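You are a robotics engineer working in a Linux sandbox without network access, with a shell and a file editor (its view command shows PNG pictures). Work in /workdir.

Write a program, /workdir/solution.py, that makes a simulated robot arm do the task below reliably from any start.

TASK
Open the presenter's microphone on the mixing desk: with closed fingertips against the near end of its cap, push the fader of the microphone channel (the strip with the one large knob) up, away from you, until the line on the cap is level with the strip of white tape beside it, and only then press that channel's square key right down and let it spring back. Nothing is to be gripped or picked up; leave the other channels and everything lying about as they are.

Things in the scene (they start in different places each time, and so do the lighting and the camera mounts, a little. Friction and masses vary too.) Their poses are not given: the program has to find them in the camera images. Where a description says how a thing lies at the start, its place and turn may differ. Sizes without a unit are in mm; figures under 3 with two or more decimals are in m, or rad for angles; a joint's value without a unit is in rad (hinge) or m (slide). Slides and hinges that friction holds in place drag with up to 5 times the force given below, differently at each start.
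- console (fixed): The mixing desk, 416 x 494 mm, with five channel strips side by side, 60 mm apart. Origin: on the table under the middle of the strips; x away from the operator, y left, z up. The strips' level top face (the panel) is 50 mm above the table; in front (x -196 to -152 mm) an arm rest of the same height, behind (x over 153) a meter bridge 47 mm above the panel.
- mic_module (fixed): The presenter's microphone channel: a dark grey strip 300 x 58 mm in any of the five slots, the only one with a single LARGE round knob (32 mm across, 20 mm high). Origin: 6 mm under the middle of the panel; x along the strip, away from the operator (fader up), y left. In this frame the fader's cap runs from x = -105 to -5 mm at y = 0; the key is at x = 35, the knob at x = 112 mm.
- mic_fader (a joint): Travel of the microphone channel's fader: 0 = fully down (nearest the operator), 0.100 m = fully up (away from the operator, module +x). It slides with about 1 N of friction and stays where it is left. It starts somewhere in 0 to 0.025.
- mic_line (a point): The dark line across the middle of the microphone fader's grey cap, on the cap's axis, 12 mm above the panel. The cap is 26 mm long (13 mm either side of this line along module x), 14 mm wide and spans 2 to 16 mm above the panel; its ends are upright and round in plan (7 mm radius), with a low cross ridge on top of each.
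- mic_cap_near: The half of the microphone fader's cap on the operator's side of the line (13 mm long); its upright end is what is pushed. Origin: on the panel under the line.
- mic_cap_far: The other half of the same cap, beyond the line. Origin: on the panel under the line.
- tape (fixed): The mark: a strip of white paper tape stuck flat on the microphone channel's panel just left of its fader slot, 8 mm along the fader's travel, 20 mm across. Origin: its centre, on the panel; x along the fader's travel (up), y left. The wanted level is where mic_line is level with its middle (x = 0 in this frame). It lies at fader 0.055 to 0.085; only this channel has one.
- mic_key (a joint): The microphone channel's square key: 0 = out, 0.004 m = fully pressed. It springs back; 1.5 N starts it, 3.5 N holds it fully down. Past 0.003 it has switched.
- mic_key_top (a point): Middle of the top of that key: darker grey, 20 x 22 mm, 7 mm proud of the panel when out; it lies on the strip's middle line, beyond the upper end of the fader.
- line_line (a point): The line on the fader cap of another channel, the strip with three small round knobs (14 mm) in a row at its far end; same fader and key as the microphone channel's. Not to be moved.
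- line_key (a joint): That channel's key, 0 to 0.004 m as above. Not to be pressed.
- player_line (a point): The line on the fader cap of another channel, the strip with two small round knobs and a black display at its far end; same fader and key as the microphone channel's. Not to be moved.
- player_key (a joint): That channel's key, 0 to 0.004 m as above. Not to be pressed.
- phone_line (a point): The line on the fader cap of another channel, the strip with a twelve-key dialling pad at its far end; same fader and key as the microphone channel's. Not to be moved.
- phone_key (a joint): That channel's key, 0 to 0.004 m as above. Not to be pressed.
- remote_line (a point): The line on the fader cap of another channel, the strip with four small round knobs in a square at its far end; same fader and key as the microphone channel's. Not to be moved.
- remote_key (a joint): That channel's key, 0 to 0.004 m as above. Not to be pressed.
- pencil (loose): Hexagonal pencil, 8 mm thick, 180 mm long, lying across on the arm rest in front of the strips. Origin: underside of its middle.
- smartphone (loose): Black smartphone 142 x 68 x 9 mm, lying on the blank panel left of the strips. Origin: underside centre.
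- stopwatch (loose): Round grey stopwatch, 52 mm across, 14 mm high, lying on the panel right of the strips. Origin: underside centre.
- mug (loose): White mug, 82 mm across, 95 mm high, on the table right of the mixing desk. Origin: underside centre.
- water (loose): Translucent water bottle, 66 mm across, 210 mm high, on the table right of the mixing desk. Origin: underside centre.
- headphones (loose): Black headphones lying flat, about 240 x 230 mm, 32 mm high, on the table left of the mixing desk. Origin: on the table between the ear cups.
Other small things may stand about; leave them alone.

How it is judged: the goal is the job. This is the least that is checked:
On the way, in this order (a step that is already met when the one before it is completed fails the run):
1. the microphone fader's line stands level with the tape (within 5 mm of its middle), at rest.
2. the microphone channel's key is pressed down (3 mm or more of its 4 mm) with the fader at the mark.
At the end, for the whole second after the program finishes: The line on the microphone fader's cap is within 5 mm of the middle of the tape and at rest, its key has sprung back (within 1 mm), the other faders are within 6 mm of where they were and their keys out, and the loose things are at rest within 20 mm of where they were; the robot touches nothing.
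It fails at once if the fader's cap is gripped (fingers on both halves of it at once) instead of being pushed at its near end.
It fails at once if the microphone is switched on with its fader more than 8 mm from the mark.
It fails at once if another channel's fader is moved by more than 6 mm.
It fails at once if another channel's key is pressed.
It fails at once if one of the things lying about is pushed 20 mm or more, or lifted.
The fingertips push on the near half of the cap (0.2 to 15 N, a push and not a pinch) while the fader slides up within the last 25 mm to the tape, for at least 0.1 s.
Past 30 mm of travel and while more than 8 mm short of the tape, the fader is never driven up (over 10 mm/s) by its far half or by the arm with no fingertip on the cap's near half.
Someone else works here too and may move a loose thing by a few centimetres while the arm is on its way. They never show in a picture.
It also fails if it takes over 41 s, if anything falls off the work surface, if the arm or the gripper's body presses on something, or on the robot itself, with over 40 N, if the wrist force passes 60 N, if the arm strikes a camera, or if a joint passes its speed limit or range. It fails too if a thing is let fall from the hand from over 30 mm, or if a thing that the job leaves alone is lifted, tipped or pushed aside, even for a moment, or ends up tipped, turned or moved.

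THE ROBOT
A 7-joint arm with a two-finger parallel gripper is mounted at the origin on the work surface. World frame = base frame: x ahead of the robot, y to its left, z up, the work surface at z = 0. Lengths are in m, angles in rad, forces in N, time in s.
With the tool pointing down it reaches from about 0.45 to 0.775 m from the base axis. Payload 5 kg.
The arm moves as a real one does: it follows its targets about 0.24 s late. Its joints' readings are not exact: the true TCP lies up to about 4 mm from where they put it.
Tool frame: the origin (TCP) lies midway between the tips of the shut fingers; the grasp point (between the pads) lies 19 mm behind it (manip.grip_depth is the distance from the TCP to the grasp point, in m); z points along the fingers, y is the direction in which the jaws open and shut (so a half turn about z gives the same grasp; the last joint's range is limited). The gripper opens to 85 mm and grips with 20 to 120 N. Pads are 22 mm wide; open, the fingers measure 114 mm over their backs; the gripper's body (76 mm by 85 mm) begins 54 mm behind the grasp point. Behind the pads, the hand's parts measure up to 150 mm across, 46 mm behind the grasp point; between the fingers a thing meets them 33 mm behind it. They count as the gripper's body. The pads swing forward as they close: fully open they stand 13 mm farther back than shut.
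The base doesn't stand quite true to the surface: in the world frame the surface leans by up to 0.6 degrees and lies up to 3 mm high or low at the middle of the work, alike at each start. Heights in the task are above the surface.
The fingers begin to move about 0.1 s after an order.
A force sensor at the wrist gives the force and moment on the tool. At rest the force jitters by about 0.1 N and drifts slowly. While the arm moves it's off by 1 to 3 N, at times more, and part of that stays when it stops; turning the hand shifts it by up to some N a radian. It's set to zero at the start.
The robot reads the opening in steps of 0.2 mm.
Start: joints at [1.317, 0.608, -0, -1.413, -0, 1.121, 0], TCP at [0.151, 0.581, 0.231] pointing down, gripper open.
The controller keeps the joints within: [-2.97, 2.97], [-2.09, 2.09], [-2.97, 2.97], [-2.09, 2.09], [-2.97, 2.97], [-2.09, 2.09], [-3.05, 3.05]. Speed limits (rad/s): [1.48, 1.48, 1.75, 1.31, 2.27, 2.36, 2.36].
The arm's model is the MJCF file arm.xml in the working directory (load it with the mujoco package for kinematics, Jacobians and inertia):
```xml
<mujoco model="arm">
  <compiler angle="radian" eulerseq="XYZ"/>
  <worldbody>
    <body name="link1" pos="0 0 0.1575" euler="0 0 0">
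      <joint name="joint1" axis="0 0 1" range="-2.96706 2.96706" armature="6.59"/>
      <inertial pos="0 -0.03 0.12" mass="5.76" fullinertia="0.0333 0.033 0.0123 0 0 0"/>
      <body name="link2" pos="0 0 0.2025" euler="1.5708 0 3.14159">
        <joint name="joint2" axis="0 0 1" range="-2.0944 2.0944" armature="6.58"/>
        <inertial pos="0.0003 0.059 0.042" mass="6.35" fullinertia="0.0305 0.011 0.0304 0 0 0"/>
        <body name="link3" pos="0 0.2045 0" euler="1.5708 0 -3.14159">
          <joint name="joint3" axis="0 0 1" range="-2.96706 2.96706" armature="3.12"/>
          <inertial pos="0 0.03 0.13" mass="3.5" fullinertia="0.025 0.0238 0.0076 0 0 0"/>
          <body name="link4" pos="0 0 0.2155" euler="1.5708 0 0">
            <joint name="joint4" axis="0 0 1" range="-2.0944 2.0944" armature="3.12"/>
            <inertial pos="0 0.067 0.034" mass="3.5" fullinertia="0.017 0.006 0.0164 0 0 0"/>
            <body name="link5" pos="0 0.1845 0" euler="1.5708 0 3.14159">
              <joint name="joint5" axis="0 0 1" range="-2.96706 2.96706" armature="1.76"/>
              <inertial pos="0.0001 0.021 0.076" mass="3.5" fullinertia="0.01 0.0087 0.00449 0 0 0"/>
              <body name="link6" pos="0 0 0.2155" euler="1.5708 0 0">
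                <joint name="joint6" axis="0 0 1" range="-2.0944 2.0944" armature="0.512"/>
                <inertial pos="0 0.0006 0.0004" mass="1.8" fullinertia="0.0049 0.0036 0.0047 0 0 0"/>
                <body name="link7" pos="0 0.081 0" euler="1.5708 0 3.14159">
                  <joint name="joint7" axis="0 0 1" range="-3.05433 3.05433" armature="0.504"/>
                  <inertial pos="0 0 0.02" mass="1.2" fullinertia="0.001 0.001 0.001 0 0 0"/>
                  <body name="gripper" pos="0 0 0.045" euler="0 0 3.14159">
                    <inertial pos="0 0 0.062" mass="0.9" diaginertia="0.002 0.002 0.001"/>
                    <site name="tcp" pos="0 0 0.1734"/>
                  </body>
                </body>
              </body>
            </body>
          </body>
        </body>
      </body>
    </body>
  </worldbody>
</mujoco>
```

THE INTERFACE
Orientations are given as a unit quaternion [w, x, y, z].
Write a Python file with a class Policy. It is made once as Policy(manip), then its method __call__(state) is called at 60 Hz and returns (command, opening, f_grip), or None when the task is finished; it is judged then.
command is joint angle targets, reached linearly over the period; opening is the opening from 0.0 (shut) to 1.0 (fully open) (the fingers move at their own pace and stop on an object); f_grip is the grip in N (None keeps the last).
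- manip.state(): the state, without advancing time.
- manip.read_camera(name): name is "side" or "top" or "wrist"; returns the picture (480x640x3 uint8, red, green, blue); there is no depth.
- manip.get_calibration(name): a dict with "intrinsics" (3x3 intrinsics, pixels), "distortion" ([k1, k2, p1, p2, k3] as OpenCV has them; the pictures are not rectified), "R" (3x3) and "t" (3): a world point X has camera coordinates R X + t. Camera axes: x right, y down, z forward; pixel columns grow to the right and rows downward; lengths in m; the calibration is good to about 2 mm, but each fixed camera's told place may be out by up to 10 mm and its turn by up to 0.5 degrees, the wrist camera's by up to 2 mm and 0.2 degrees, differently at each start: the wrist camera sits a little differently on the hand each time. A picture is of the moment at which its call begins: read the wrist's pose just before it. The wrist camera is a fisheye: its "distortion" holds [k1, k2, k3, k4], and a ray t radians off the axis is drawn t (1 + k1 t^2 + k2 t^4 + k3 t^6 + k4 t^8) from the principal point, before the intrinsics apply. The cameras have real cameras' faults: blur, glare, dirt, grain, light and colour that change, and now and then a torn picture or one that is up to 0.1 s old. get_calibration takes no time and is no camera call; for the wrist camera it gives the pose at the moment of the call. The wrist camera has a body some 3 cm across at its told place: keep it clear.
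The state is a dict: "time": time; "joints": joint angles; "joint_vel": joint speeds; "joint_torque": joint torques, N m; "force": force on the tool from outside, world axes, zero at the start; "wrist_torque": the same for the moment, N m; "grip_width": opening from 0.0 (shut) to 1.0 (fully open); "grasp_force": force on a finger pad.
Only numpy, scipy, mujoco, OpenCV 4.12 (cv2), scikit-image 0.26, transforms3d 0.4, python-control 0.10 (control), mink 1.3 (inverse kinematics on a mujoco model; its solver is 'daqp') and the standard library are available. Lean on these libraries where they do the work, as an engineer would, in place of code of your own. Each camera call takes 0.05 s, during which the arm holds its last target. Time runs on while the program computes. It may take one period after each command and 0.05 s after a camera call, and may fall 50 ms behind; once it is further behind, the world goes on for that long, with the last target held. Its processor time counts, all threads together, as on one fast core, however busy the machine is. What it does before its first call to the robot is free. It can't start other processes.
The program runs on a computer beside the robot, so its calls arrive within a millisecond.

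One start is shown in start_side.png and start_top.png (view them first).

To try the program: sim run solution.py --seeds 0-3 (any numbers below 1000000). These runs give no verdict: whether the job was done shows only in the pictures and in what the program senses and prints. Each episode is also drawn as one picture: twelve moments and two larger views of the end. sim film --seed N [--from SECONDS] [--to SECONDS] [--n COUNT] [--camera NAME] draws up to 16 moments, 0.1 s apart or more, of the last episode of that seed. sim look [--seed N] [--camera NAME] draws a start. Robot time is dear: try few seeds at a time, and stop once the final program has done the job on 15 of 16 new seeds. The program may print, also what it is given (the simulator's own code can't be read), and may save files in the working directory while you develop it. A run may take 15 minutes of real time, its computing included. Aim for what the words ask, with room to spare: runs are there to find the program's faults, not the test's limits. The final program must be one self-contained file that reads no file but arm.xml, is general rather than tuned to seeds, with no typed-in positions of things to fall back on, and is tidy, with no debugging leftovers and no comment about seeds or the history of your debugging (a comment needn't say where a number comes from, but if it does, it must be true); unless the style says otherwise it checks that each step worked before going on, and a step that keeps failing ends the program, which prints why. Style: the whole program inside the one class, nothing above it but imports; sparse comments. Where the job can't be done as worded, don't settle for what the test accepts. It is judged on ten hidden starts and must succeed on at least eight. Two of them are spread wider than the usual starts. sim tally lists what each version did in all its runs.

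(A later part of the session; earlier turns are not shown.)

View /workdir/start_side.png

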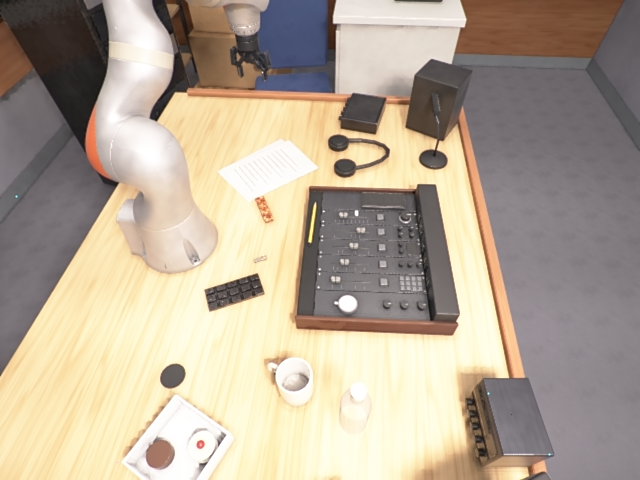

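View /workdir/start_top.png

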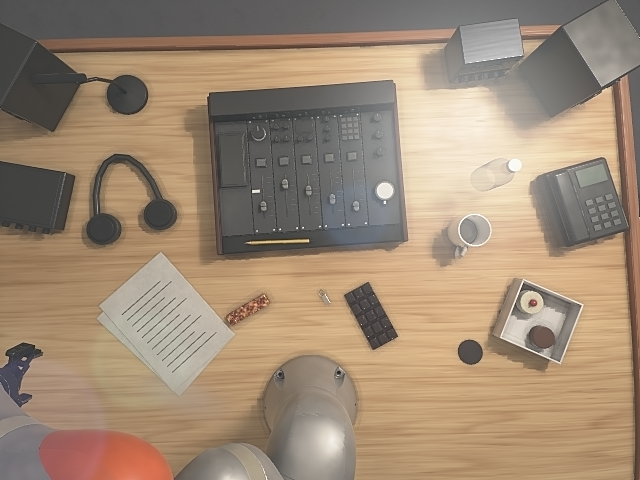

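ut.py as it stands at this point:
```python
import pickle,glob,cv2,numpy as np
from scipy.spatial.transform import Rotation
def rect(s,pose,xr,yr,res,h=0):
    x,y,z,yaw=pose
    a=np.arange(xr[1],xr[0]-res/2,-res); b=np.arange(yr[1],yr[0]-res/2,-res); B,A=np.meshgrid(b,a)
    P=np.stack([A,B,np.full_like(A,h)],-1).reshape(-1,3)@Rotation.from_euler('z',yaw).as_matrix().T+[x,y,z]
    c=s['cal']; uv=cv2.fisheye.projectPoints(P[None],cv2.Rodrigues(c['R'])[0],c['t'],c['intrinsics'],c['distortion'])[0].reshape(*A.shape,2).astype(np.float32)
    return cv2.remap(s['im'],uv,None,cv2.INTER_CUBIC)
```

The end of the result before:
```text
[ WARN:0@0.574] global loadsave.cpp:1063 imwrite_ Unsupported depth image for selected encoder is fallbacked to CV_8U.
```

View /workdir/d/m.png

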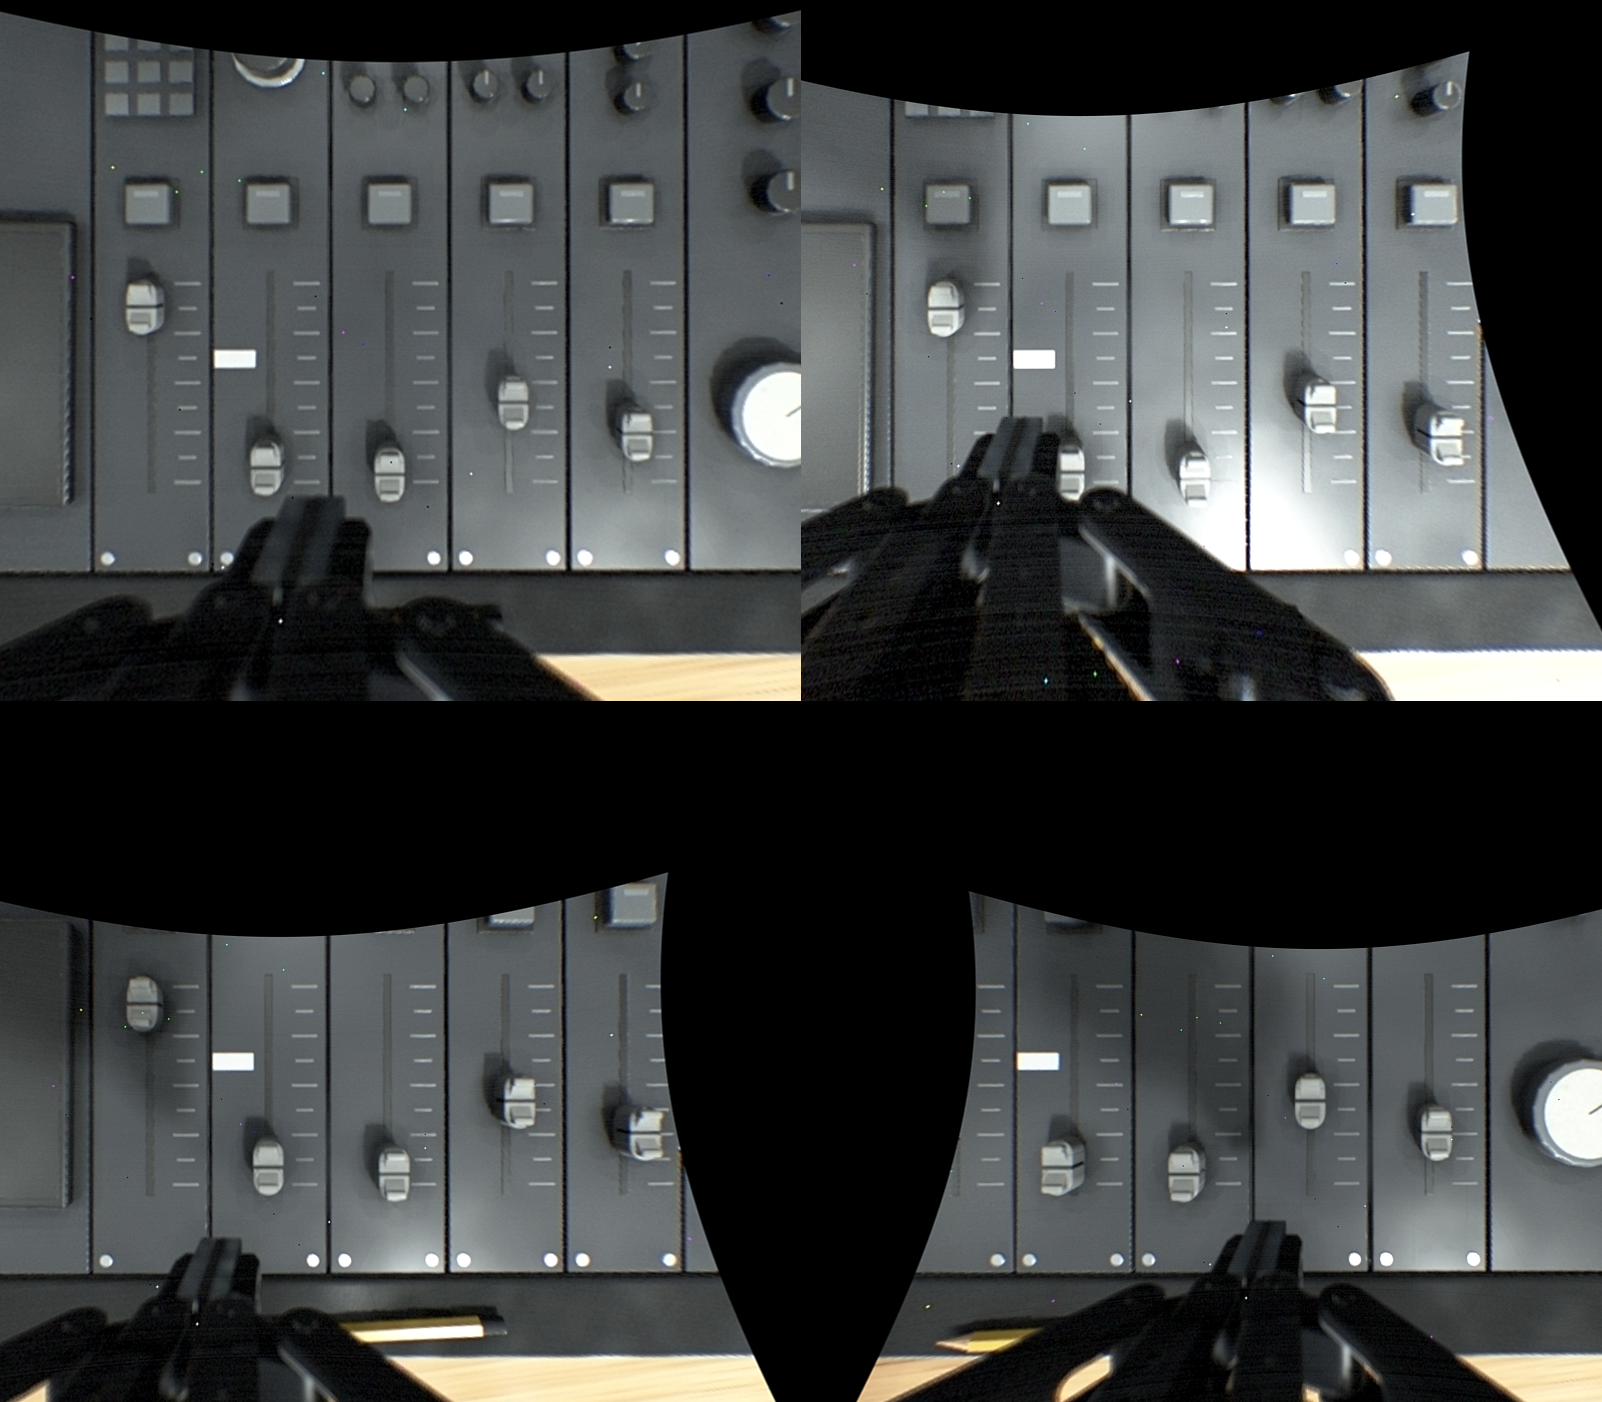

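```bash
cd /workdir; cat > solution.py <<'E'
import cv2
import mink
import mujoco
import numpy as np
from scipy.ndimage import gaussian_filter, gaussian_filter1d, map_coordinates
from scipy.optimize import minimize
from scipy.spatial.transform import Rotation, Slerp


class Policy:
    """Pushes the microphone fader up to the tape, then presses that channel's key.

    A desk pose is (x, y, z, yaw) of the middle of the panel. Desk coordinates are
    (along the strips, to the left, above the panel), in metres.
    """

    class Failure(Exception):
        pass

    DT = 1 / 60
    DEADLINE = 39.0
    PANEL_Z = 0.050
    SLOTS = np.array([0.12, 0.06, 0.0, -0.06, -0.12])
    FADER_ZERO = -0.105
    CAP_HALF = 0.013
    LINE_Z = 0.012
    TAPE_Y = 0.018
    KEY_X = 0.035
    KEY_Z = 0.007
    KNOB_X = 0.112
    PAD_HALF = 0.011
    PUSH_Z = 0.007
    WRIST_TO_TCP = 0.30
    MIN_WRIST_RADIUS = 0.425

    def __init__(self, manip):
        cv2.setNumThreads(1)
        self.manip = manip

    # Vision

    @staticmethod
    def to_world(pose, x, y, z=0.0):
        c, s = np.cos(pose[3]), np.sin(pose[3])
        return np.stack(np.broadcast_arrays(pose[0] + c * x - s * y, pose[1] + s * x + c * y, pose[2] + z), -1)

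    @staticmethod
    def project(cal, points):
        rays = points.reshape(-1, 3) @ cal["R"].T + cal["t"]
        pixels = cv2.fisheye.distortPoints((rays[:, :2] / rays[:, 2:])[None], cal["intrinsics"], cal["distortion"])
        return pixels.reshape(*points.shape[:-1], 2)

    def sample(self, view, layer, pose, x, y, z=0.0, outside=0.0):
        pixels = self.project(view["cal"], self.to_world(pose, x, y, z))
        return map_coordinates(view[layer], [pixels[..., 1], pixels[..., 0]], order=1, cval=outside)

    def make_view(self, grey, cal, tip):
        col, row = self.project(cal, tip).astype(int)
        free = np.ones(grey.shape, bool)
        free[row:, col - 60:col + 60] = False
        free[row + 40:] = False
        view = {"cal": cal, "grey": np.where(free, grey, np.nan)}
        for layer, order, sign in (("ticks", (2, 0), -1), ("seams", (0, 2), 1)):
            ridge = sign * gaussian_filter(grey, 1.5, order=order) * free
            scale = np.sqrt(cv2.blur(ridge ** 2, (41, 41))) + 0.1
            view[layer] = np.tanh(ridge / (3 * scale))
        return view

    def markings(self):
        """Points (x, y, weight) on the scale ticks and on the seams between the strips."""
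        ticks = [(self.FADER_ZERO + 0.0125 * k, slot - dy, 1.0 if 0 <= k <= 8 else -1.0)
                 for slot in self.SLOTS for k in range(-1, 10) for dy in (0.016, 0.0185, 0.021)]
        seams = [(x, y, 1.0) for y in np.arange(-0.15, 0.16, 0.06) for x in np.arange(-0.14, 0.141, 0.007)]
        return {"ticks": np.array(ticks).T, "seams": np.array(seams).T}

    def search_panel(self, view, pose):
        res, reach = 0.001, 28
        axis = np.arange(-160 - reach, 161 + reach) * res
        templates = {}
        for layer, (x, y, weight) in self.markings().items():
            templates[layer] = np.zeros((321, 321), np.float32)
            templates[layer][np.rint(x / res).astype(int) + 160, np.rint(y / res).astype(int) + 160] = weight / len(x)
        flat = {layer: self.sample(view, layer, pose, axis[:, None], axis[None]).astype(np.float32)
                for layer in templates}
        best, best_pose = -np.inf, pose
        middle = (len(axis) // 2,) * 2
        for turn in np.radians(np.arange(-4, 4.1, 0.8)):
            warp = cv2.getRotationMatrix2D(middle, -np.degrees(turn), 1.0)
            score = sum(cv2.matchTemplate(cv2.warpAffine(cv2.GaussianBlur(flat[layer], (0, 0), 0.8), warp, flat[layer].shape),
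                                          templates[layer], cv2.TM_CCORR) for layer in templates)
            _, peak, _, (j, i) = cv2.minMaxLoc(score)
            if peak > best:
                turned = pose + [0, 0, 0, turn]
                best, best_pose = peak, np.append(self.to_world(turned, (i - reach) * res, (j - reach) * res), turned[3])
        return best_pose

    def fit_panel(self, view, pose):
        marks = self.markings()
        unit = np.array([0.001, 0.001, 0.002, 0.006])

        def match(trial, layer):
            x, y, weight = marks[layer]
            return weight @ self.sample(view, layer, trial, x, y)

        fit = minimize(lambda d: -sum(match(pose + d * unit, layer) for layer in marks), np.zeros(4), method="Nelder-Mead",
                       options={"initial_simplex": np.vstack([np.zeros(4), np.eye(4)]), "xatol": 0.05, "fatol": 0.05})
        pose = pose + fit.x * unit
        return pose, [match(pose, layer) for layer in marks]
E
cat > t1.py <<'E'
from ut import *
import time,sys
from solution import Policy
np.set_printoptions(precision=1,suppress=True,linewidth=200)
P=Policy(None); rows=[]
for f in sorted(glob.glob('d/a/*.pkl')):
    s,l=pickle.load(open(f,'rb')); x,y,yaw=s[0]['con']; pose=np.array([x+.012,y,.05,yaw]); row=[]
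    print(f,pose*1000)
    for i in (2,4,6,8):
        c=s[i]['cal'];p,R=s[i]['tcp']
        g=np.mean([cv2.cvtColor(s[k]['im'],cv2.COLOR_RGB2GRAY) for k in (i,i+1)],0).astype(np.float32)
        t=time.time(); v=P.make_view(g,c,p+R[:,0]*.011); t1=time.time()
        if i==2: pose=P.search_panel(v,pose)
        t2=time.time(); p0=pose;pose,q=P.fit_panel(v,pose)
        print(R.T@(-c['R'].T@c['t']-p)*1000,p0*1000,pose*1000,np.array(q),np.array([t1-t,t2-t1,time.time()-t2])*1000)
        r=rect(s[i],pose,(-.16,.13),(-.16,.16),.0008)
        for L,(a,b,w) in P.markings().items():
            for u,vv in zip(a,b): 
                if u<.129:r[int(round((.13-u)/.0008)),int(round((.16-vv)/.0008))]=(255,0,0)
        row.append(r)
    rows.append(np.hstack(row))
cv2.imwrite('d/m.png',np.vstack(rows)[...,::-1])
E
python t1.py
```

View /workdir/d/m.png

```text
d/a/p_213547758.pkl [592.  100.   50.  130.9]
[  71.5   19.6 -142.8] [592.  100.   50.  130.9] [592.  100.   50.  130.9] [7.2 nan] [ 12.4 100.5  69.3]
[  71.5   19.6 -142.8] [592.  100.   50.  130.9] [592.  100.   50.  130.9] [nan nan] [ 9.9  0.  70.3]
[  71.5   19.6 -142.8] [592.  100.   50.  130.9] [591.9  99.7  54.  121.9] [9.5 5.3] [9.8 0.  9.4]
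[  71.5   19.6 -142.8] [591.9  99.7  54.  121.9] [592.1 100.7  49.3 130.7] [ 4.7 -0.3] [9.7 0.  8.3]
d/a/p_213548514.pkl [667.    5.   50.  104.7]
[  71.5   19.6 -142.8] [667.    5.   50.  104.7] [666.9  11.2  48.2 130.3] [ 74.1 166. ] [ 9.6 96.9 34. ]
[  71.5   19.6 -142.8] [666.9  11.2  48.2 130.3] [666.9  11.2  48.2 130.3] [nan nan] [ 9.7  0.  69.1]
[  71.5   19.6 -142.8] [666.9  11.2  48.2 130.3] [666.9  11.2  48.2 130.3] [76. nan] [ 9.6  0.  70.8]
[  71.5   19.6 -142.8] [666.9  11.2  48.2 130.3] [666.7  10.6  48.6 131.3] [72.8 85.3] [ 9.6  0.  11. ]
d/a/p_213549003.pkl [ 637.     5.    50.  -130.9]
[  71.5   19.6 -142.8] [ 637.     5.    50.  -130.9] [ 637.1    6.7   53.5 -143.6] [ 1.4 -0.5] [ 9.9 97.6 10.7]
[  71.5   19.6 -142.8] [ 637.1    6.7   53.5 -143.6] [ 637.1    6.7   53.5 -143.6] [nan nan] [ 9.6  0.  70.4]
[  71.5   19.6 -142.8] [ 637.1    6.7   53.5 -143.6] [ 638.2    8.1   55.9 -128.3] [2.7 5.8] [ 9.7  0.  11.3]
[  71.5   19.6 -142.8] [ 638.2    8.1   55.9 -128.3] [ 638.2    8.1   55.9 -128.3] [3.7 nan] [ 9.7  0.  69.7]
d/a/p_213565893.pkl [ 622.   -85.    50.  -130.9]
[  71.5   19.6 -142.8] [ 622.   -85.    50.  -130.9] [ 622.   -85.    50.  -130.9] [-43.3   nan] [10.  93.5 71.2]
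[  71.5   19.6 -142.8] [ 622.   -85.    50.  -130.9] [ 622.   -85.    50.  -130.9] [nan nan] [ 9.7  0.  71.7]
[  71.5   19.6 -142.8] [ 622.   -85.    50.  -130.9] [ 622.   -85.    50.  -130.9] [-12.8   nan] [ 9.9  0.  70. ]
[  71.5   19.6 -142.8] [ 622.   -85.    50.  -130.9] [ 623.2  -84.7   47.2 -130.1] [ 97.3 -16.8] [10.   0.  14.1]
d/a/p_213565899.pkl [592.   30.   50.   78.5]
[  71.5   19.6 -142.8] [592.   30.   50.   78.5] [593.   30.4  48.6  83.8] [  0.8 164.8] [ 9.8 94.9  6.7]
[  71.5   19.6 -142.8] [593.   30.4  48.6  83.8] [593.   30.4  48.6  83.8] [nan nan] [ 9.6  0.  71.5]
[  71.5   19.6 -142.8] [593.   30.4  48.6  83.8] [593.   30.5  47.9  89.6] [-0.2 73. ] [10.   0.  13.2]
[  71.5   19.6 -142.8] [593.   30.5  47.9  89.6] [593.   30.5  47.9  89.6] [0.2 nan] [ 9.1  0.  70.8]
/workdir/solution.py:65: RuntimeWarning: invalid value encountered in sqrt
  scale = np.sqrt(cv2.blur(ridge ** 2, (41, 41))) + 0.1
```

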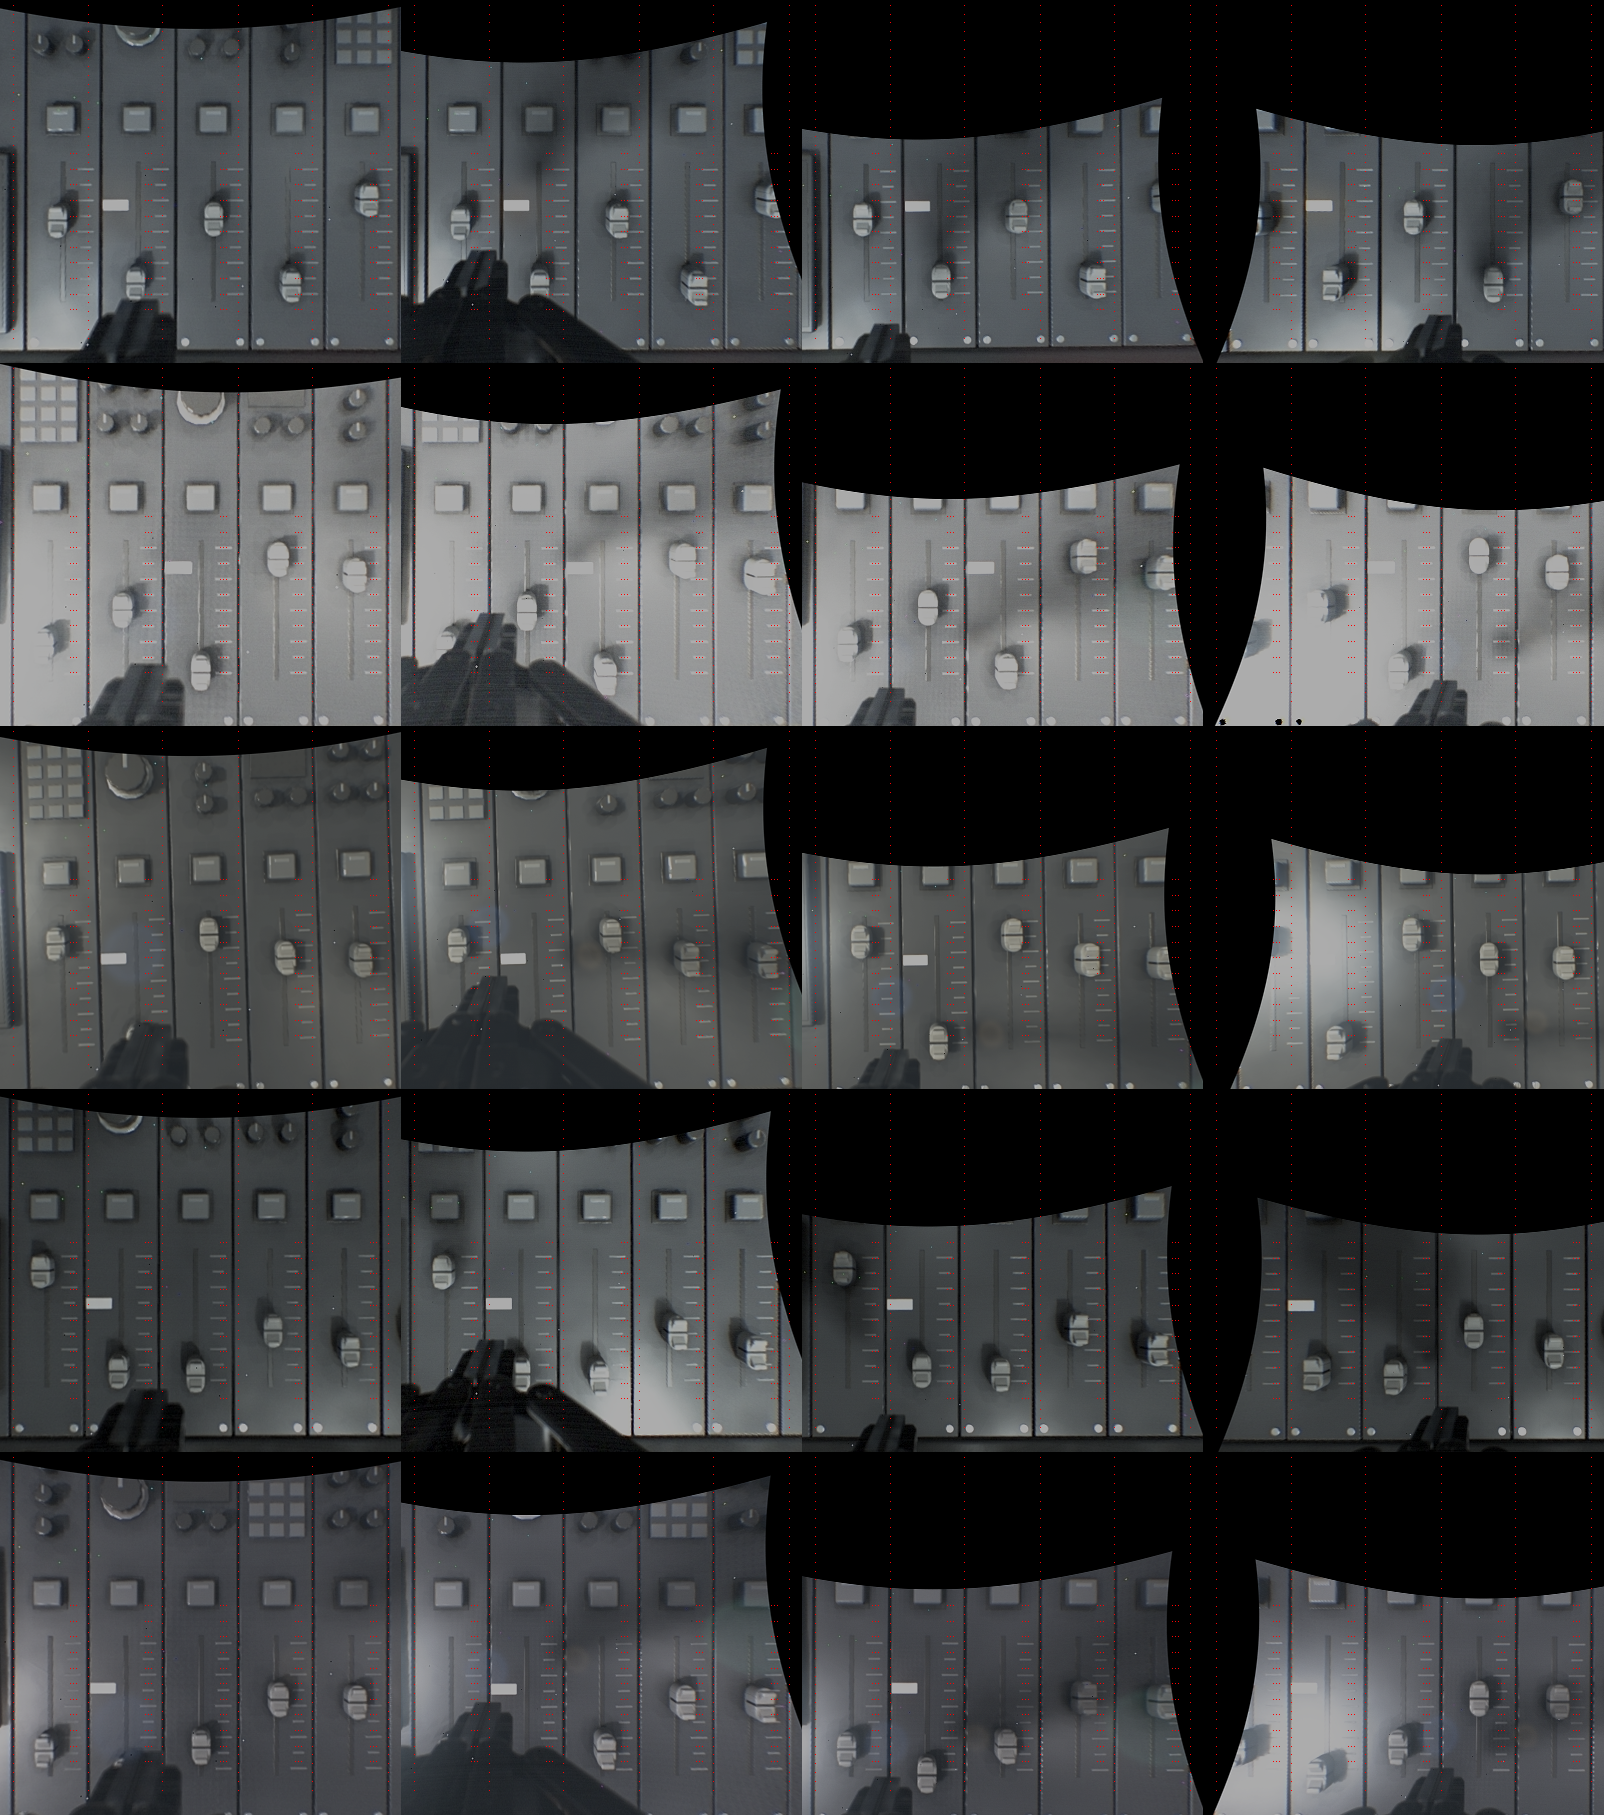

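```bash
cd /workdir; sed -i 's/scale = np.sqrt(cv2.blur(ridge \*\* 2, (41, 41))) + 0.1/scale = np.sqrt(cv2.blur(ridge ** 2, (41, 41)) + 0.01)/; s/res, reach = 0.001, 28/res, reach = 0.001, 40/' solution.py; python t1.py
```

View /workdir/d/m.png

```text
d/a/p_213547758.pkl [592.  100.   50.  130.9]
[  71.5   19.6 -142.8] [593.3  90.1  50.  130.9] [593.   90.2  48.6 129.8] [102.1 167.7] [ 13.3 129.2   8.5]
[  71.5   19.6 -142.8] [593.   90.2  48.6 129.8] [592.5  90.2  47.9 130.8] [80.9 98.3] [10.7  0.   7.9]
[  71.5   19.6 -142.8] [592.5  90.2  47.9 130.8] [592.8  90.4  48.6 129.7] [94.4 92.2] [10.9  0.   5.8]
[  71.5   19.6 -142.8] [592.8  90.4  48.6 129.7] [592.8  90.   49.  129.8] [123.6  84.5] [10.3  0.   6.5]
d/a/p_213548514.pkl [667.    5.   50.  104.7]
[  71.5   19.6 -142.8] [654.3   9.4  50.  132.6] [654.4   9.6  48.2 130.7] [ 95.  167.9] [ 10.7 126.8   9.3]
[  71.5   19.6 -142.8] [654.4   9.6  48.2 130.7] [654.    9.4  47.4 131.3] [77.4 96.9] [11.7  0.   7.5]
[  71.5   19.6 -142.8] [654.    9.4  47.4 131.3] [654.2   9.5  47.9 131.2] [106.1  95.6] [10.9  0.   6.6]
[  71.5   19.6 -142.8] [654.2   9.5  47.9 131.2] [654.4   9.   48.6 130.7] [91.5 87.5] [10.5  0.   6.5]
d/a/p_213549003.pkl [ 637.     5.    50.  -130.9]
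[  71.5   19.6 -142.8] [ 617.7    3.2   50.  -116.9] [ 617.4    3.5   47.4 -112.6] [101.7 166.8] [ 10.2 125.7   8.2]
[  71.5   19.6 -142.8] [ 617.4    3.5   47.4 -112.6] [ 616.6    3.8   47.1 -112.2] [66.1 99.6] [10.7  0.   8.2]
[  71.5   19.6 -142.8] [ 616.6    3.8   47.1 -112.2] [ 616.9    3.9   47.6 -111.9] [101.2  99.4] [10.5  0.   6.7]
[  71.5   19.6 -142.8] [ 616.9    3.9   47.6 -111.9] [ 617.2    3.4   47.7 -112. ] [102.5  84.5] [10.3  0.   6.9]
d/a/p_213565893.pkl [ 622.   -85.    50.  -130.9]
[  71.5   19.6 -142.8] [ 624.5  -81.3   50.  -130.9] [ 623.8  -81.4   47.1 -129.1] [108.5 173. ] [ 10.2 127.5   9.1]
[  71.5   19.6 -142.8] [ 623.8  -81.4   47.1 -129.1] [ 623.3  -80.9   46.8 -129. ] [ 90.5 107.8] [11.1  0.   6. ]
[  71.5   19.6 -142.8] [ 623.3  -80.9   46.8 -129. ] [ 623.5  -80.8   47.2 -129.5] [110.1  99.1] [10.7  0.   6.8]
[  71.5   19.6 -142.8] [ 623.5  -80.8   47.2 -129.5] [ 623.6  -81.3   47.3 -129.7] [123.1  87.1] [11.1  0.   7. ]
d/a/p_213565899.pkl [592.   30.   50.   78.5]
[  71.5   19.6 -142.8] [576.   28.7  50.   78.5] [575.3  28.9  48.7  85.4] [ 96.7 165.7] [ 10.3 125.9   9.4]
[  71.5   19.6 -142.8] [575.3  28.9  48.7  85.4] [574.6  29.   48.1  85.1] [65.9 94.7] [10.4  0.   8.3]
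[  71.5   19.6 -142.8] [574.6  29.   48.1  85.1] [574.8  29.2  48.6  84.9] [100.3  96.5] [10.8  0.   6.2]
[  71.5   19.6 -142.8] [574.8  29.2  48.6  84.9] [574.8  28.8  49.3  86.7] [76.6 81.5] [10.8  0.   6.5]
```

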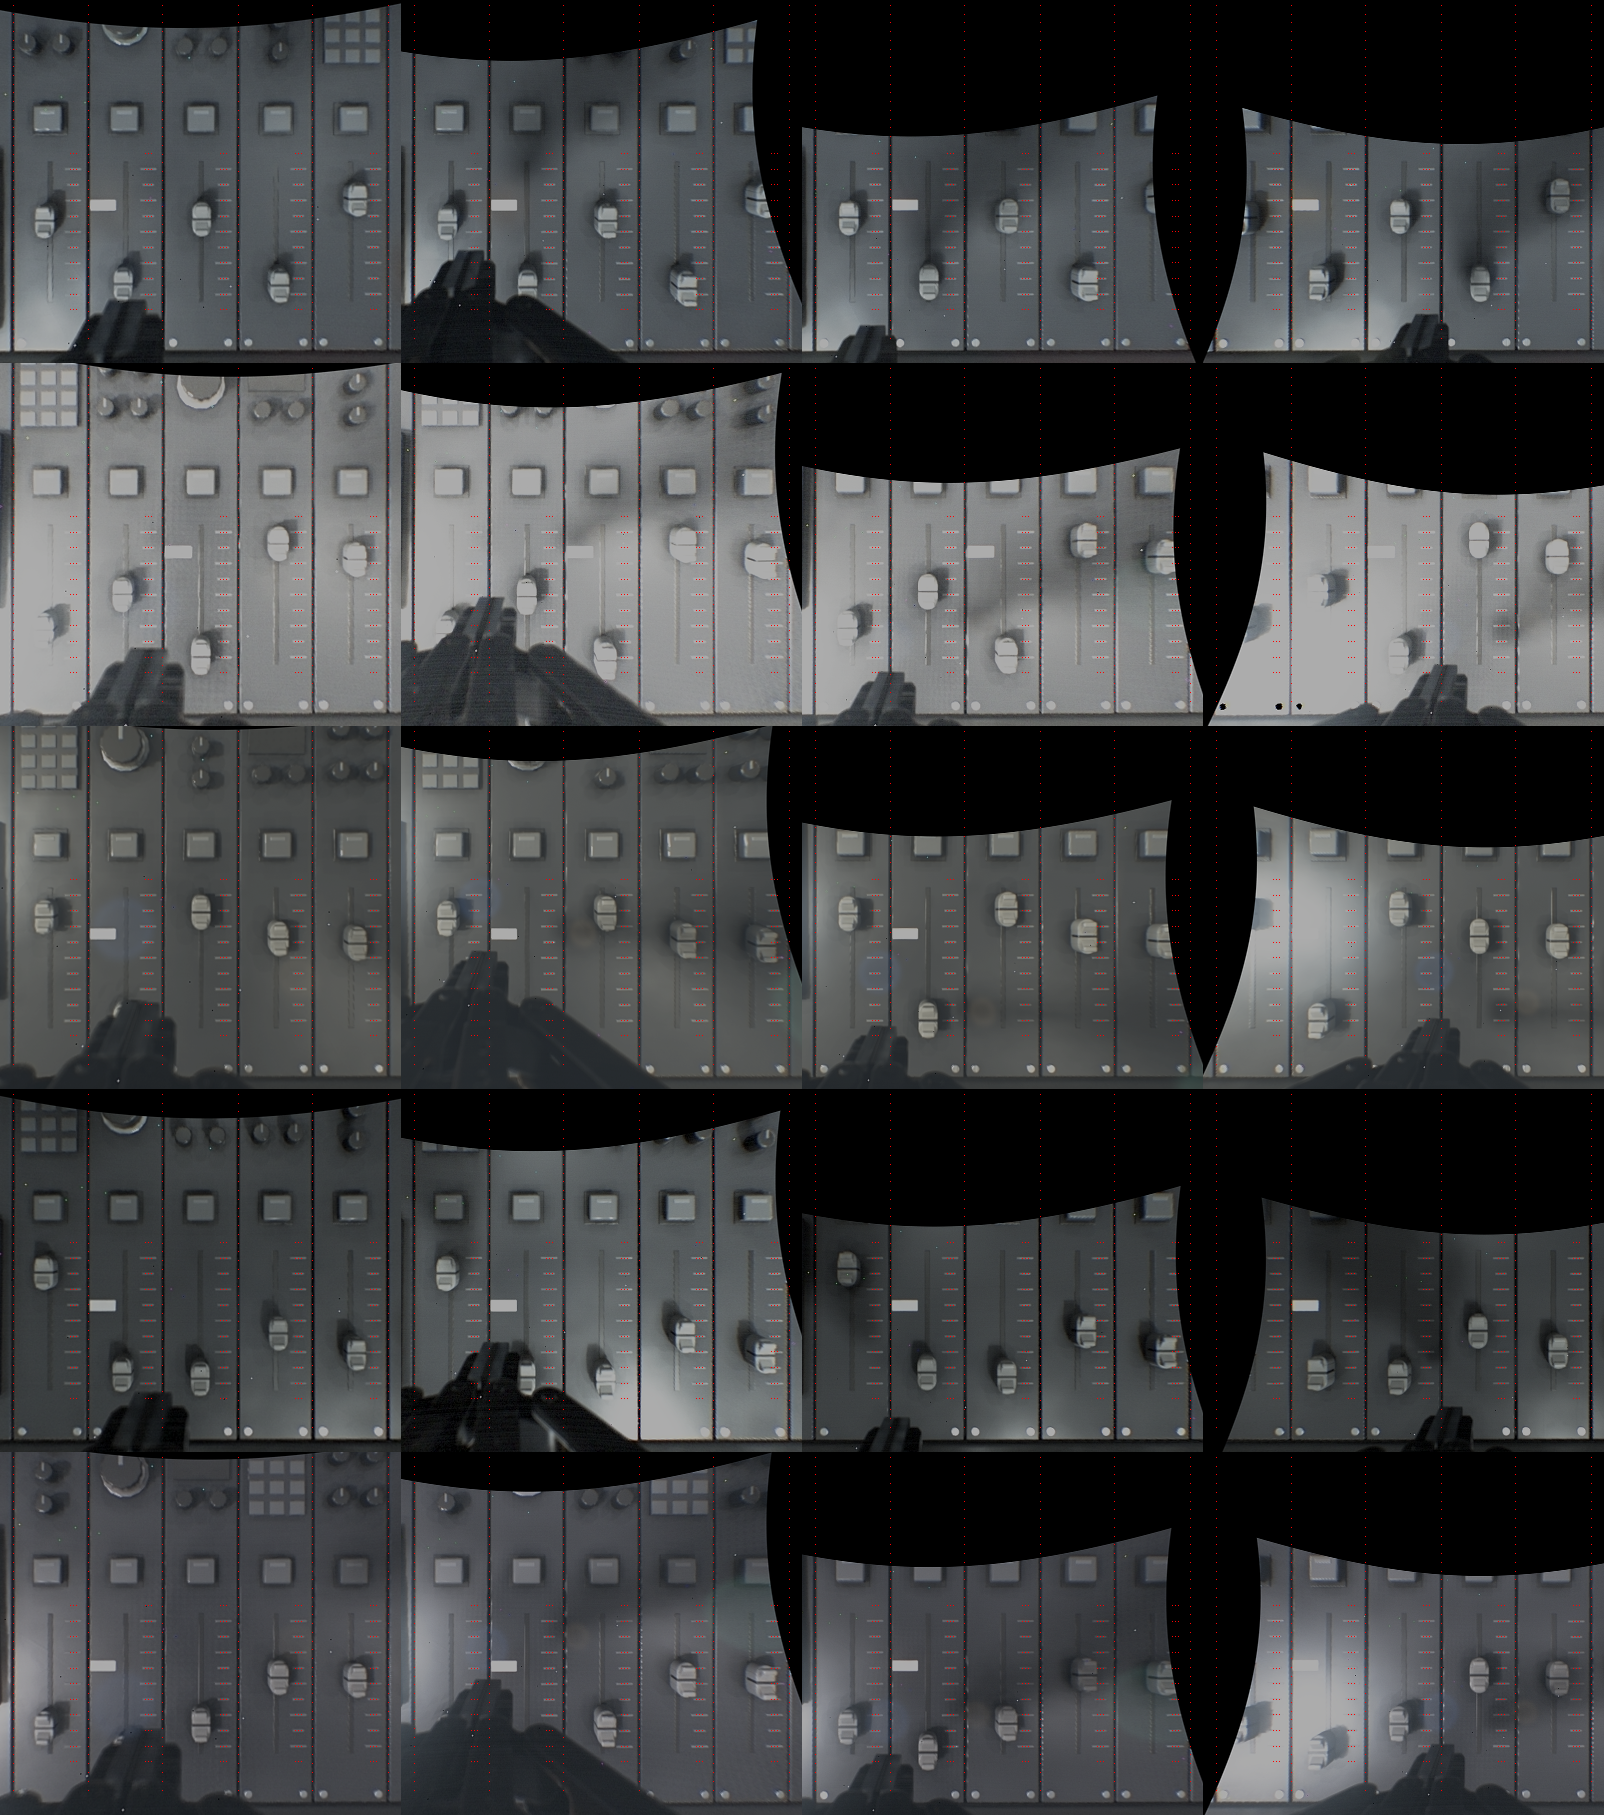

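```bash
cd /workdir; python - <<'E'
from ut import *
np.set_printoptions(precision=2,suppress=True,linewidth=200)
s,l=pickle.load(open(sorted(glob.glob('d/a/*.pkl'))[0],'rb'))
for r in l[200::6]: print(round(r[0],2),(r[1:4]-r[4:7])*1000,r[7:])
E
python -c "import matplotlib; print(matplotlib.__version__)"
```

```text
3.43 [-17.5   23.19   1.14] [-0.32 -0.66  0.43]
3.53 [-12.77  16.82   0.8 ] [-2.01 -0.38 -0.29]
3.63 [-8.51 11.16  0.53] [-0.53 -0.45 -0.71]
3.73 [-5.02  6.56  0.3 ] [-0.75 -0.09 -0.29]
3.83 [-2.61  3.4   0.17] [-1.1  -0.01 -0.37]
3.93 [-1.39  1.65  0.85] [-1.4   0.1  -0.09]
4.03 [-1.07  0.74  3.43] [-1.37  0.11  0.09]
4.13 [-1.34  0.24  7.71] [-1.13  0.11  0.24]
4.23 [-1.88 -0.05 12.78] [-1.06 -0.34  0.35]
4.33 [-2.44 -0.22 17.53] [-1.45 -0.02  0.86]
4.43 [-2.86 -0.32 20.97] [-1.16 -0.19  0.61]
4.53 [-3.01 -0.36 22.45] [-0.93  0.24  0.36]
4.63 [-2.88 -0.35 21.64] [-0.22  0.19  0.06]
4.73 [-2.48 -0.31 18.69] [-0.84  0.09  0.32]
4.83 [-1.89 -0.24 14.15] [-1.08  0.15 -0.02]
4.93 [-1.23 -0.16  9.04] [-1.4   0.03 -0.39]
5.03 [-0.67 -0.09  4.84] [-1.19 -0.01 -0.07]
5.13 [-0.35 -0.05  2.4 ] [-0.77  0.33  0.16]
5.23 [-0.17 -0.02  1.15] [-1.08  0.64  0.18]
5.33 [-0.08 -0.01  0.55] [-1.32  0.46  0.02]
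5.43 [-0.04 -0.    0.26] [-1.03  0.1   0.24]
5.53 [-0.02 -0.    0.12] [-1.06  0.13  0.52]
5.73 [-0.01  0.    0.03] [-1.23  0.16  0.32]
5.83 [ 0.06 -0.45  0.71] [-1.3   0.06  0.38]
5.93 [ 0.33 -2.38  3.64] [-1.26 -0.05  0.4 ]
6.03 [ 0.82 -5.86  8.86] [-1.27 -0.67  1.  ]
6.13 [  1.43 -10.13  15.31] [-0.89 -0.06  0.5 ]
6.23 [  2.05 -14.27  21.59] [-1.3   0.26  0.66]
6.33 [  2.57 -17.41  26.39] [-1.46 -0.21  0.03]
6.43 [  2.86 -18.95  28.72] [-0.56  0.52  0.61]
6.53 [  2.87 -18.56  28.2 ] [-1.09  0.28 -0.  ]
6.63 [  2.57 -16.33  24.83] [-0.88  0.05 -0.1 ]
6.73 [  2.   -12.64  19.27] [-1.48 -0.57  0.11]
6.83 [ 1.33 -8.34 12.74] [-1.5   0.69 -1.45]
6.93 [ 0.7  -4.56  6.96] [-1.66  0.55 -0.47]
7.03 [ 0.33 -2.28  3.49] [-0.93  0.15 -0.36]
7.13 [ 0.16 -1.11  1.69] [-1.46  0.25  0.26]
7.23 [ 0.07 -0.52  0.8 ] [-1.25 -0.22 -0.1 ]
7.33 [ 0.03 -0.25  0.37] [-1.41 -0.03  0.07]
7.43 [ 0.02 -0.12  0.17] [-1.18 -0.02  0.35]
7.58 [ 0.   -0.03  0.06] [-1.51 -0.22  0.27]
7.73 [0.3  0.03 0.02] [-1.36  0.06  0.3 ]
7.83 [1.96 0.25 0.01] [-1.33 -0.05  0.2 ]
7.93 [5.19 0.67 0.  ] [-0.89 -0.15  0.31]
8.03 [ 9.37  1.23 -0.02] [-0.85  0.18  0.17]
8.13 [13.63  1.8  -0.01] [-0.44  0.32  0.04]
8.23 [17.03  2.27  0.  ] [-0.93  0.62 -0.4 ]
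8.33 [18.9   2.53  0.  ] [-0.97 -0.07  0.05]
8.43 [18.9   2.55  0.02] [-0.88  0.34 -0.17]
8.53 [16.98  2.31  0.02] [-1.63  0.13 -0.07]
8.63 [13.48  1.85  0.02] [-1.59  0.34  0.12]
8.73 [9.18 1.27 0.02] [-1.07 -0.05 -0.34]
8.83 [5.18 0.73 0.02] [-1.51 -0.15  0.25]
8.93 [2.63 0.37 0.01] [-1.66  0.01 -0.3 ]
9.03 [1.3  0.19 0.02] [-1.03 -0.22 -0.26]
9.13 [0.61 0.09 0.  ] [-1.18 -0.01 -0.05]
9.23 [0.29 0.04 0.  ] [-0.99  0.11  0.16]
9.33 [0.14 0.03 0.  ] [-1.01  0.11  0.19]
9.43 [ 0.06  0.   -0.  ] [-0.93  0.14  0.07]
9.63 [-0.02  0.35  0.06] [-0.79  0.2  -0.09]
9.73 [-0.4   3.12  0.53] [-1.06  0.34  0.31]
9.83 [-1.19  9.16  1.53] [-1.13  0.53  0.24]
9.93 [-2.24 17.36  2.91] [-1.06  1.06  0.02]
10.03 [-3.31 25.95  4.34] [-1.    0.82  0.14]
10.13 [-4.13 33.1   5.54] [-0.78  0.69  0.51]
10.23 [-4.51 37.39  6.26] [-1.14  0.49  1.14]
10.33 [-4.44 37.97  6.36] [-0.57 -0.19 -0.16]
10.43 [-3.91 34.72  5.83] [-1.09  0.02  0.76]
10.53 [-3.12 28.17  4.72] [-1.14 -0.7  -0.59]
10.63 [-2.13 19.7   3.3 ] [-0.94 -0.69 -0.62]
10.73 [-1.2  11.44  1.92] [-1.19 -0.75 -0.15]
10.83 [-0.6   5.81  0.98] [-1.32  0.1  -0.07]
10.93 [-0.29  2.83  0.48] [-1.18 -0.17  0.04]
11.03 [-0.13  1.35  0.23] [-1.1   0.18  0.19]
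11.13 [-0.06  0.64  0.11] [-1.13  0.26  0.06]
11.23 [-0.03  0.3   0.05] [-1.19 -0.01  0.07]
11.33 [-0.01  0.14  0.02] [-1.17  0.15 -0.08]
3.11.2
```

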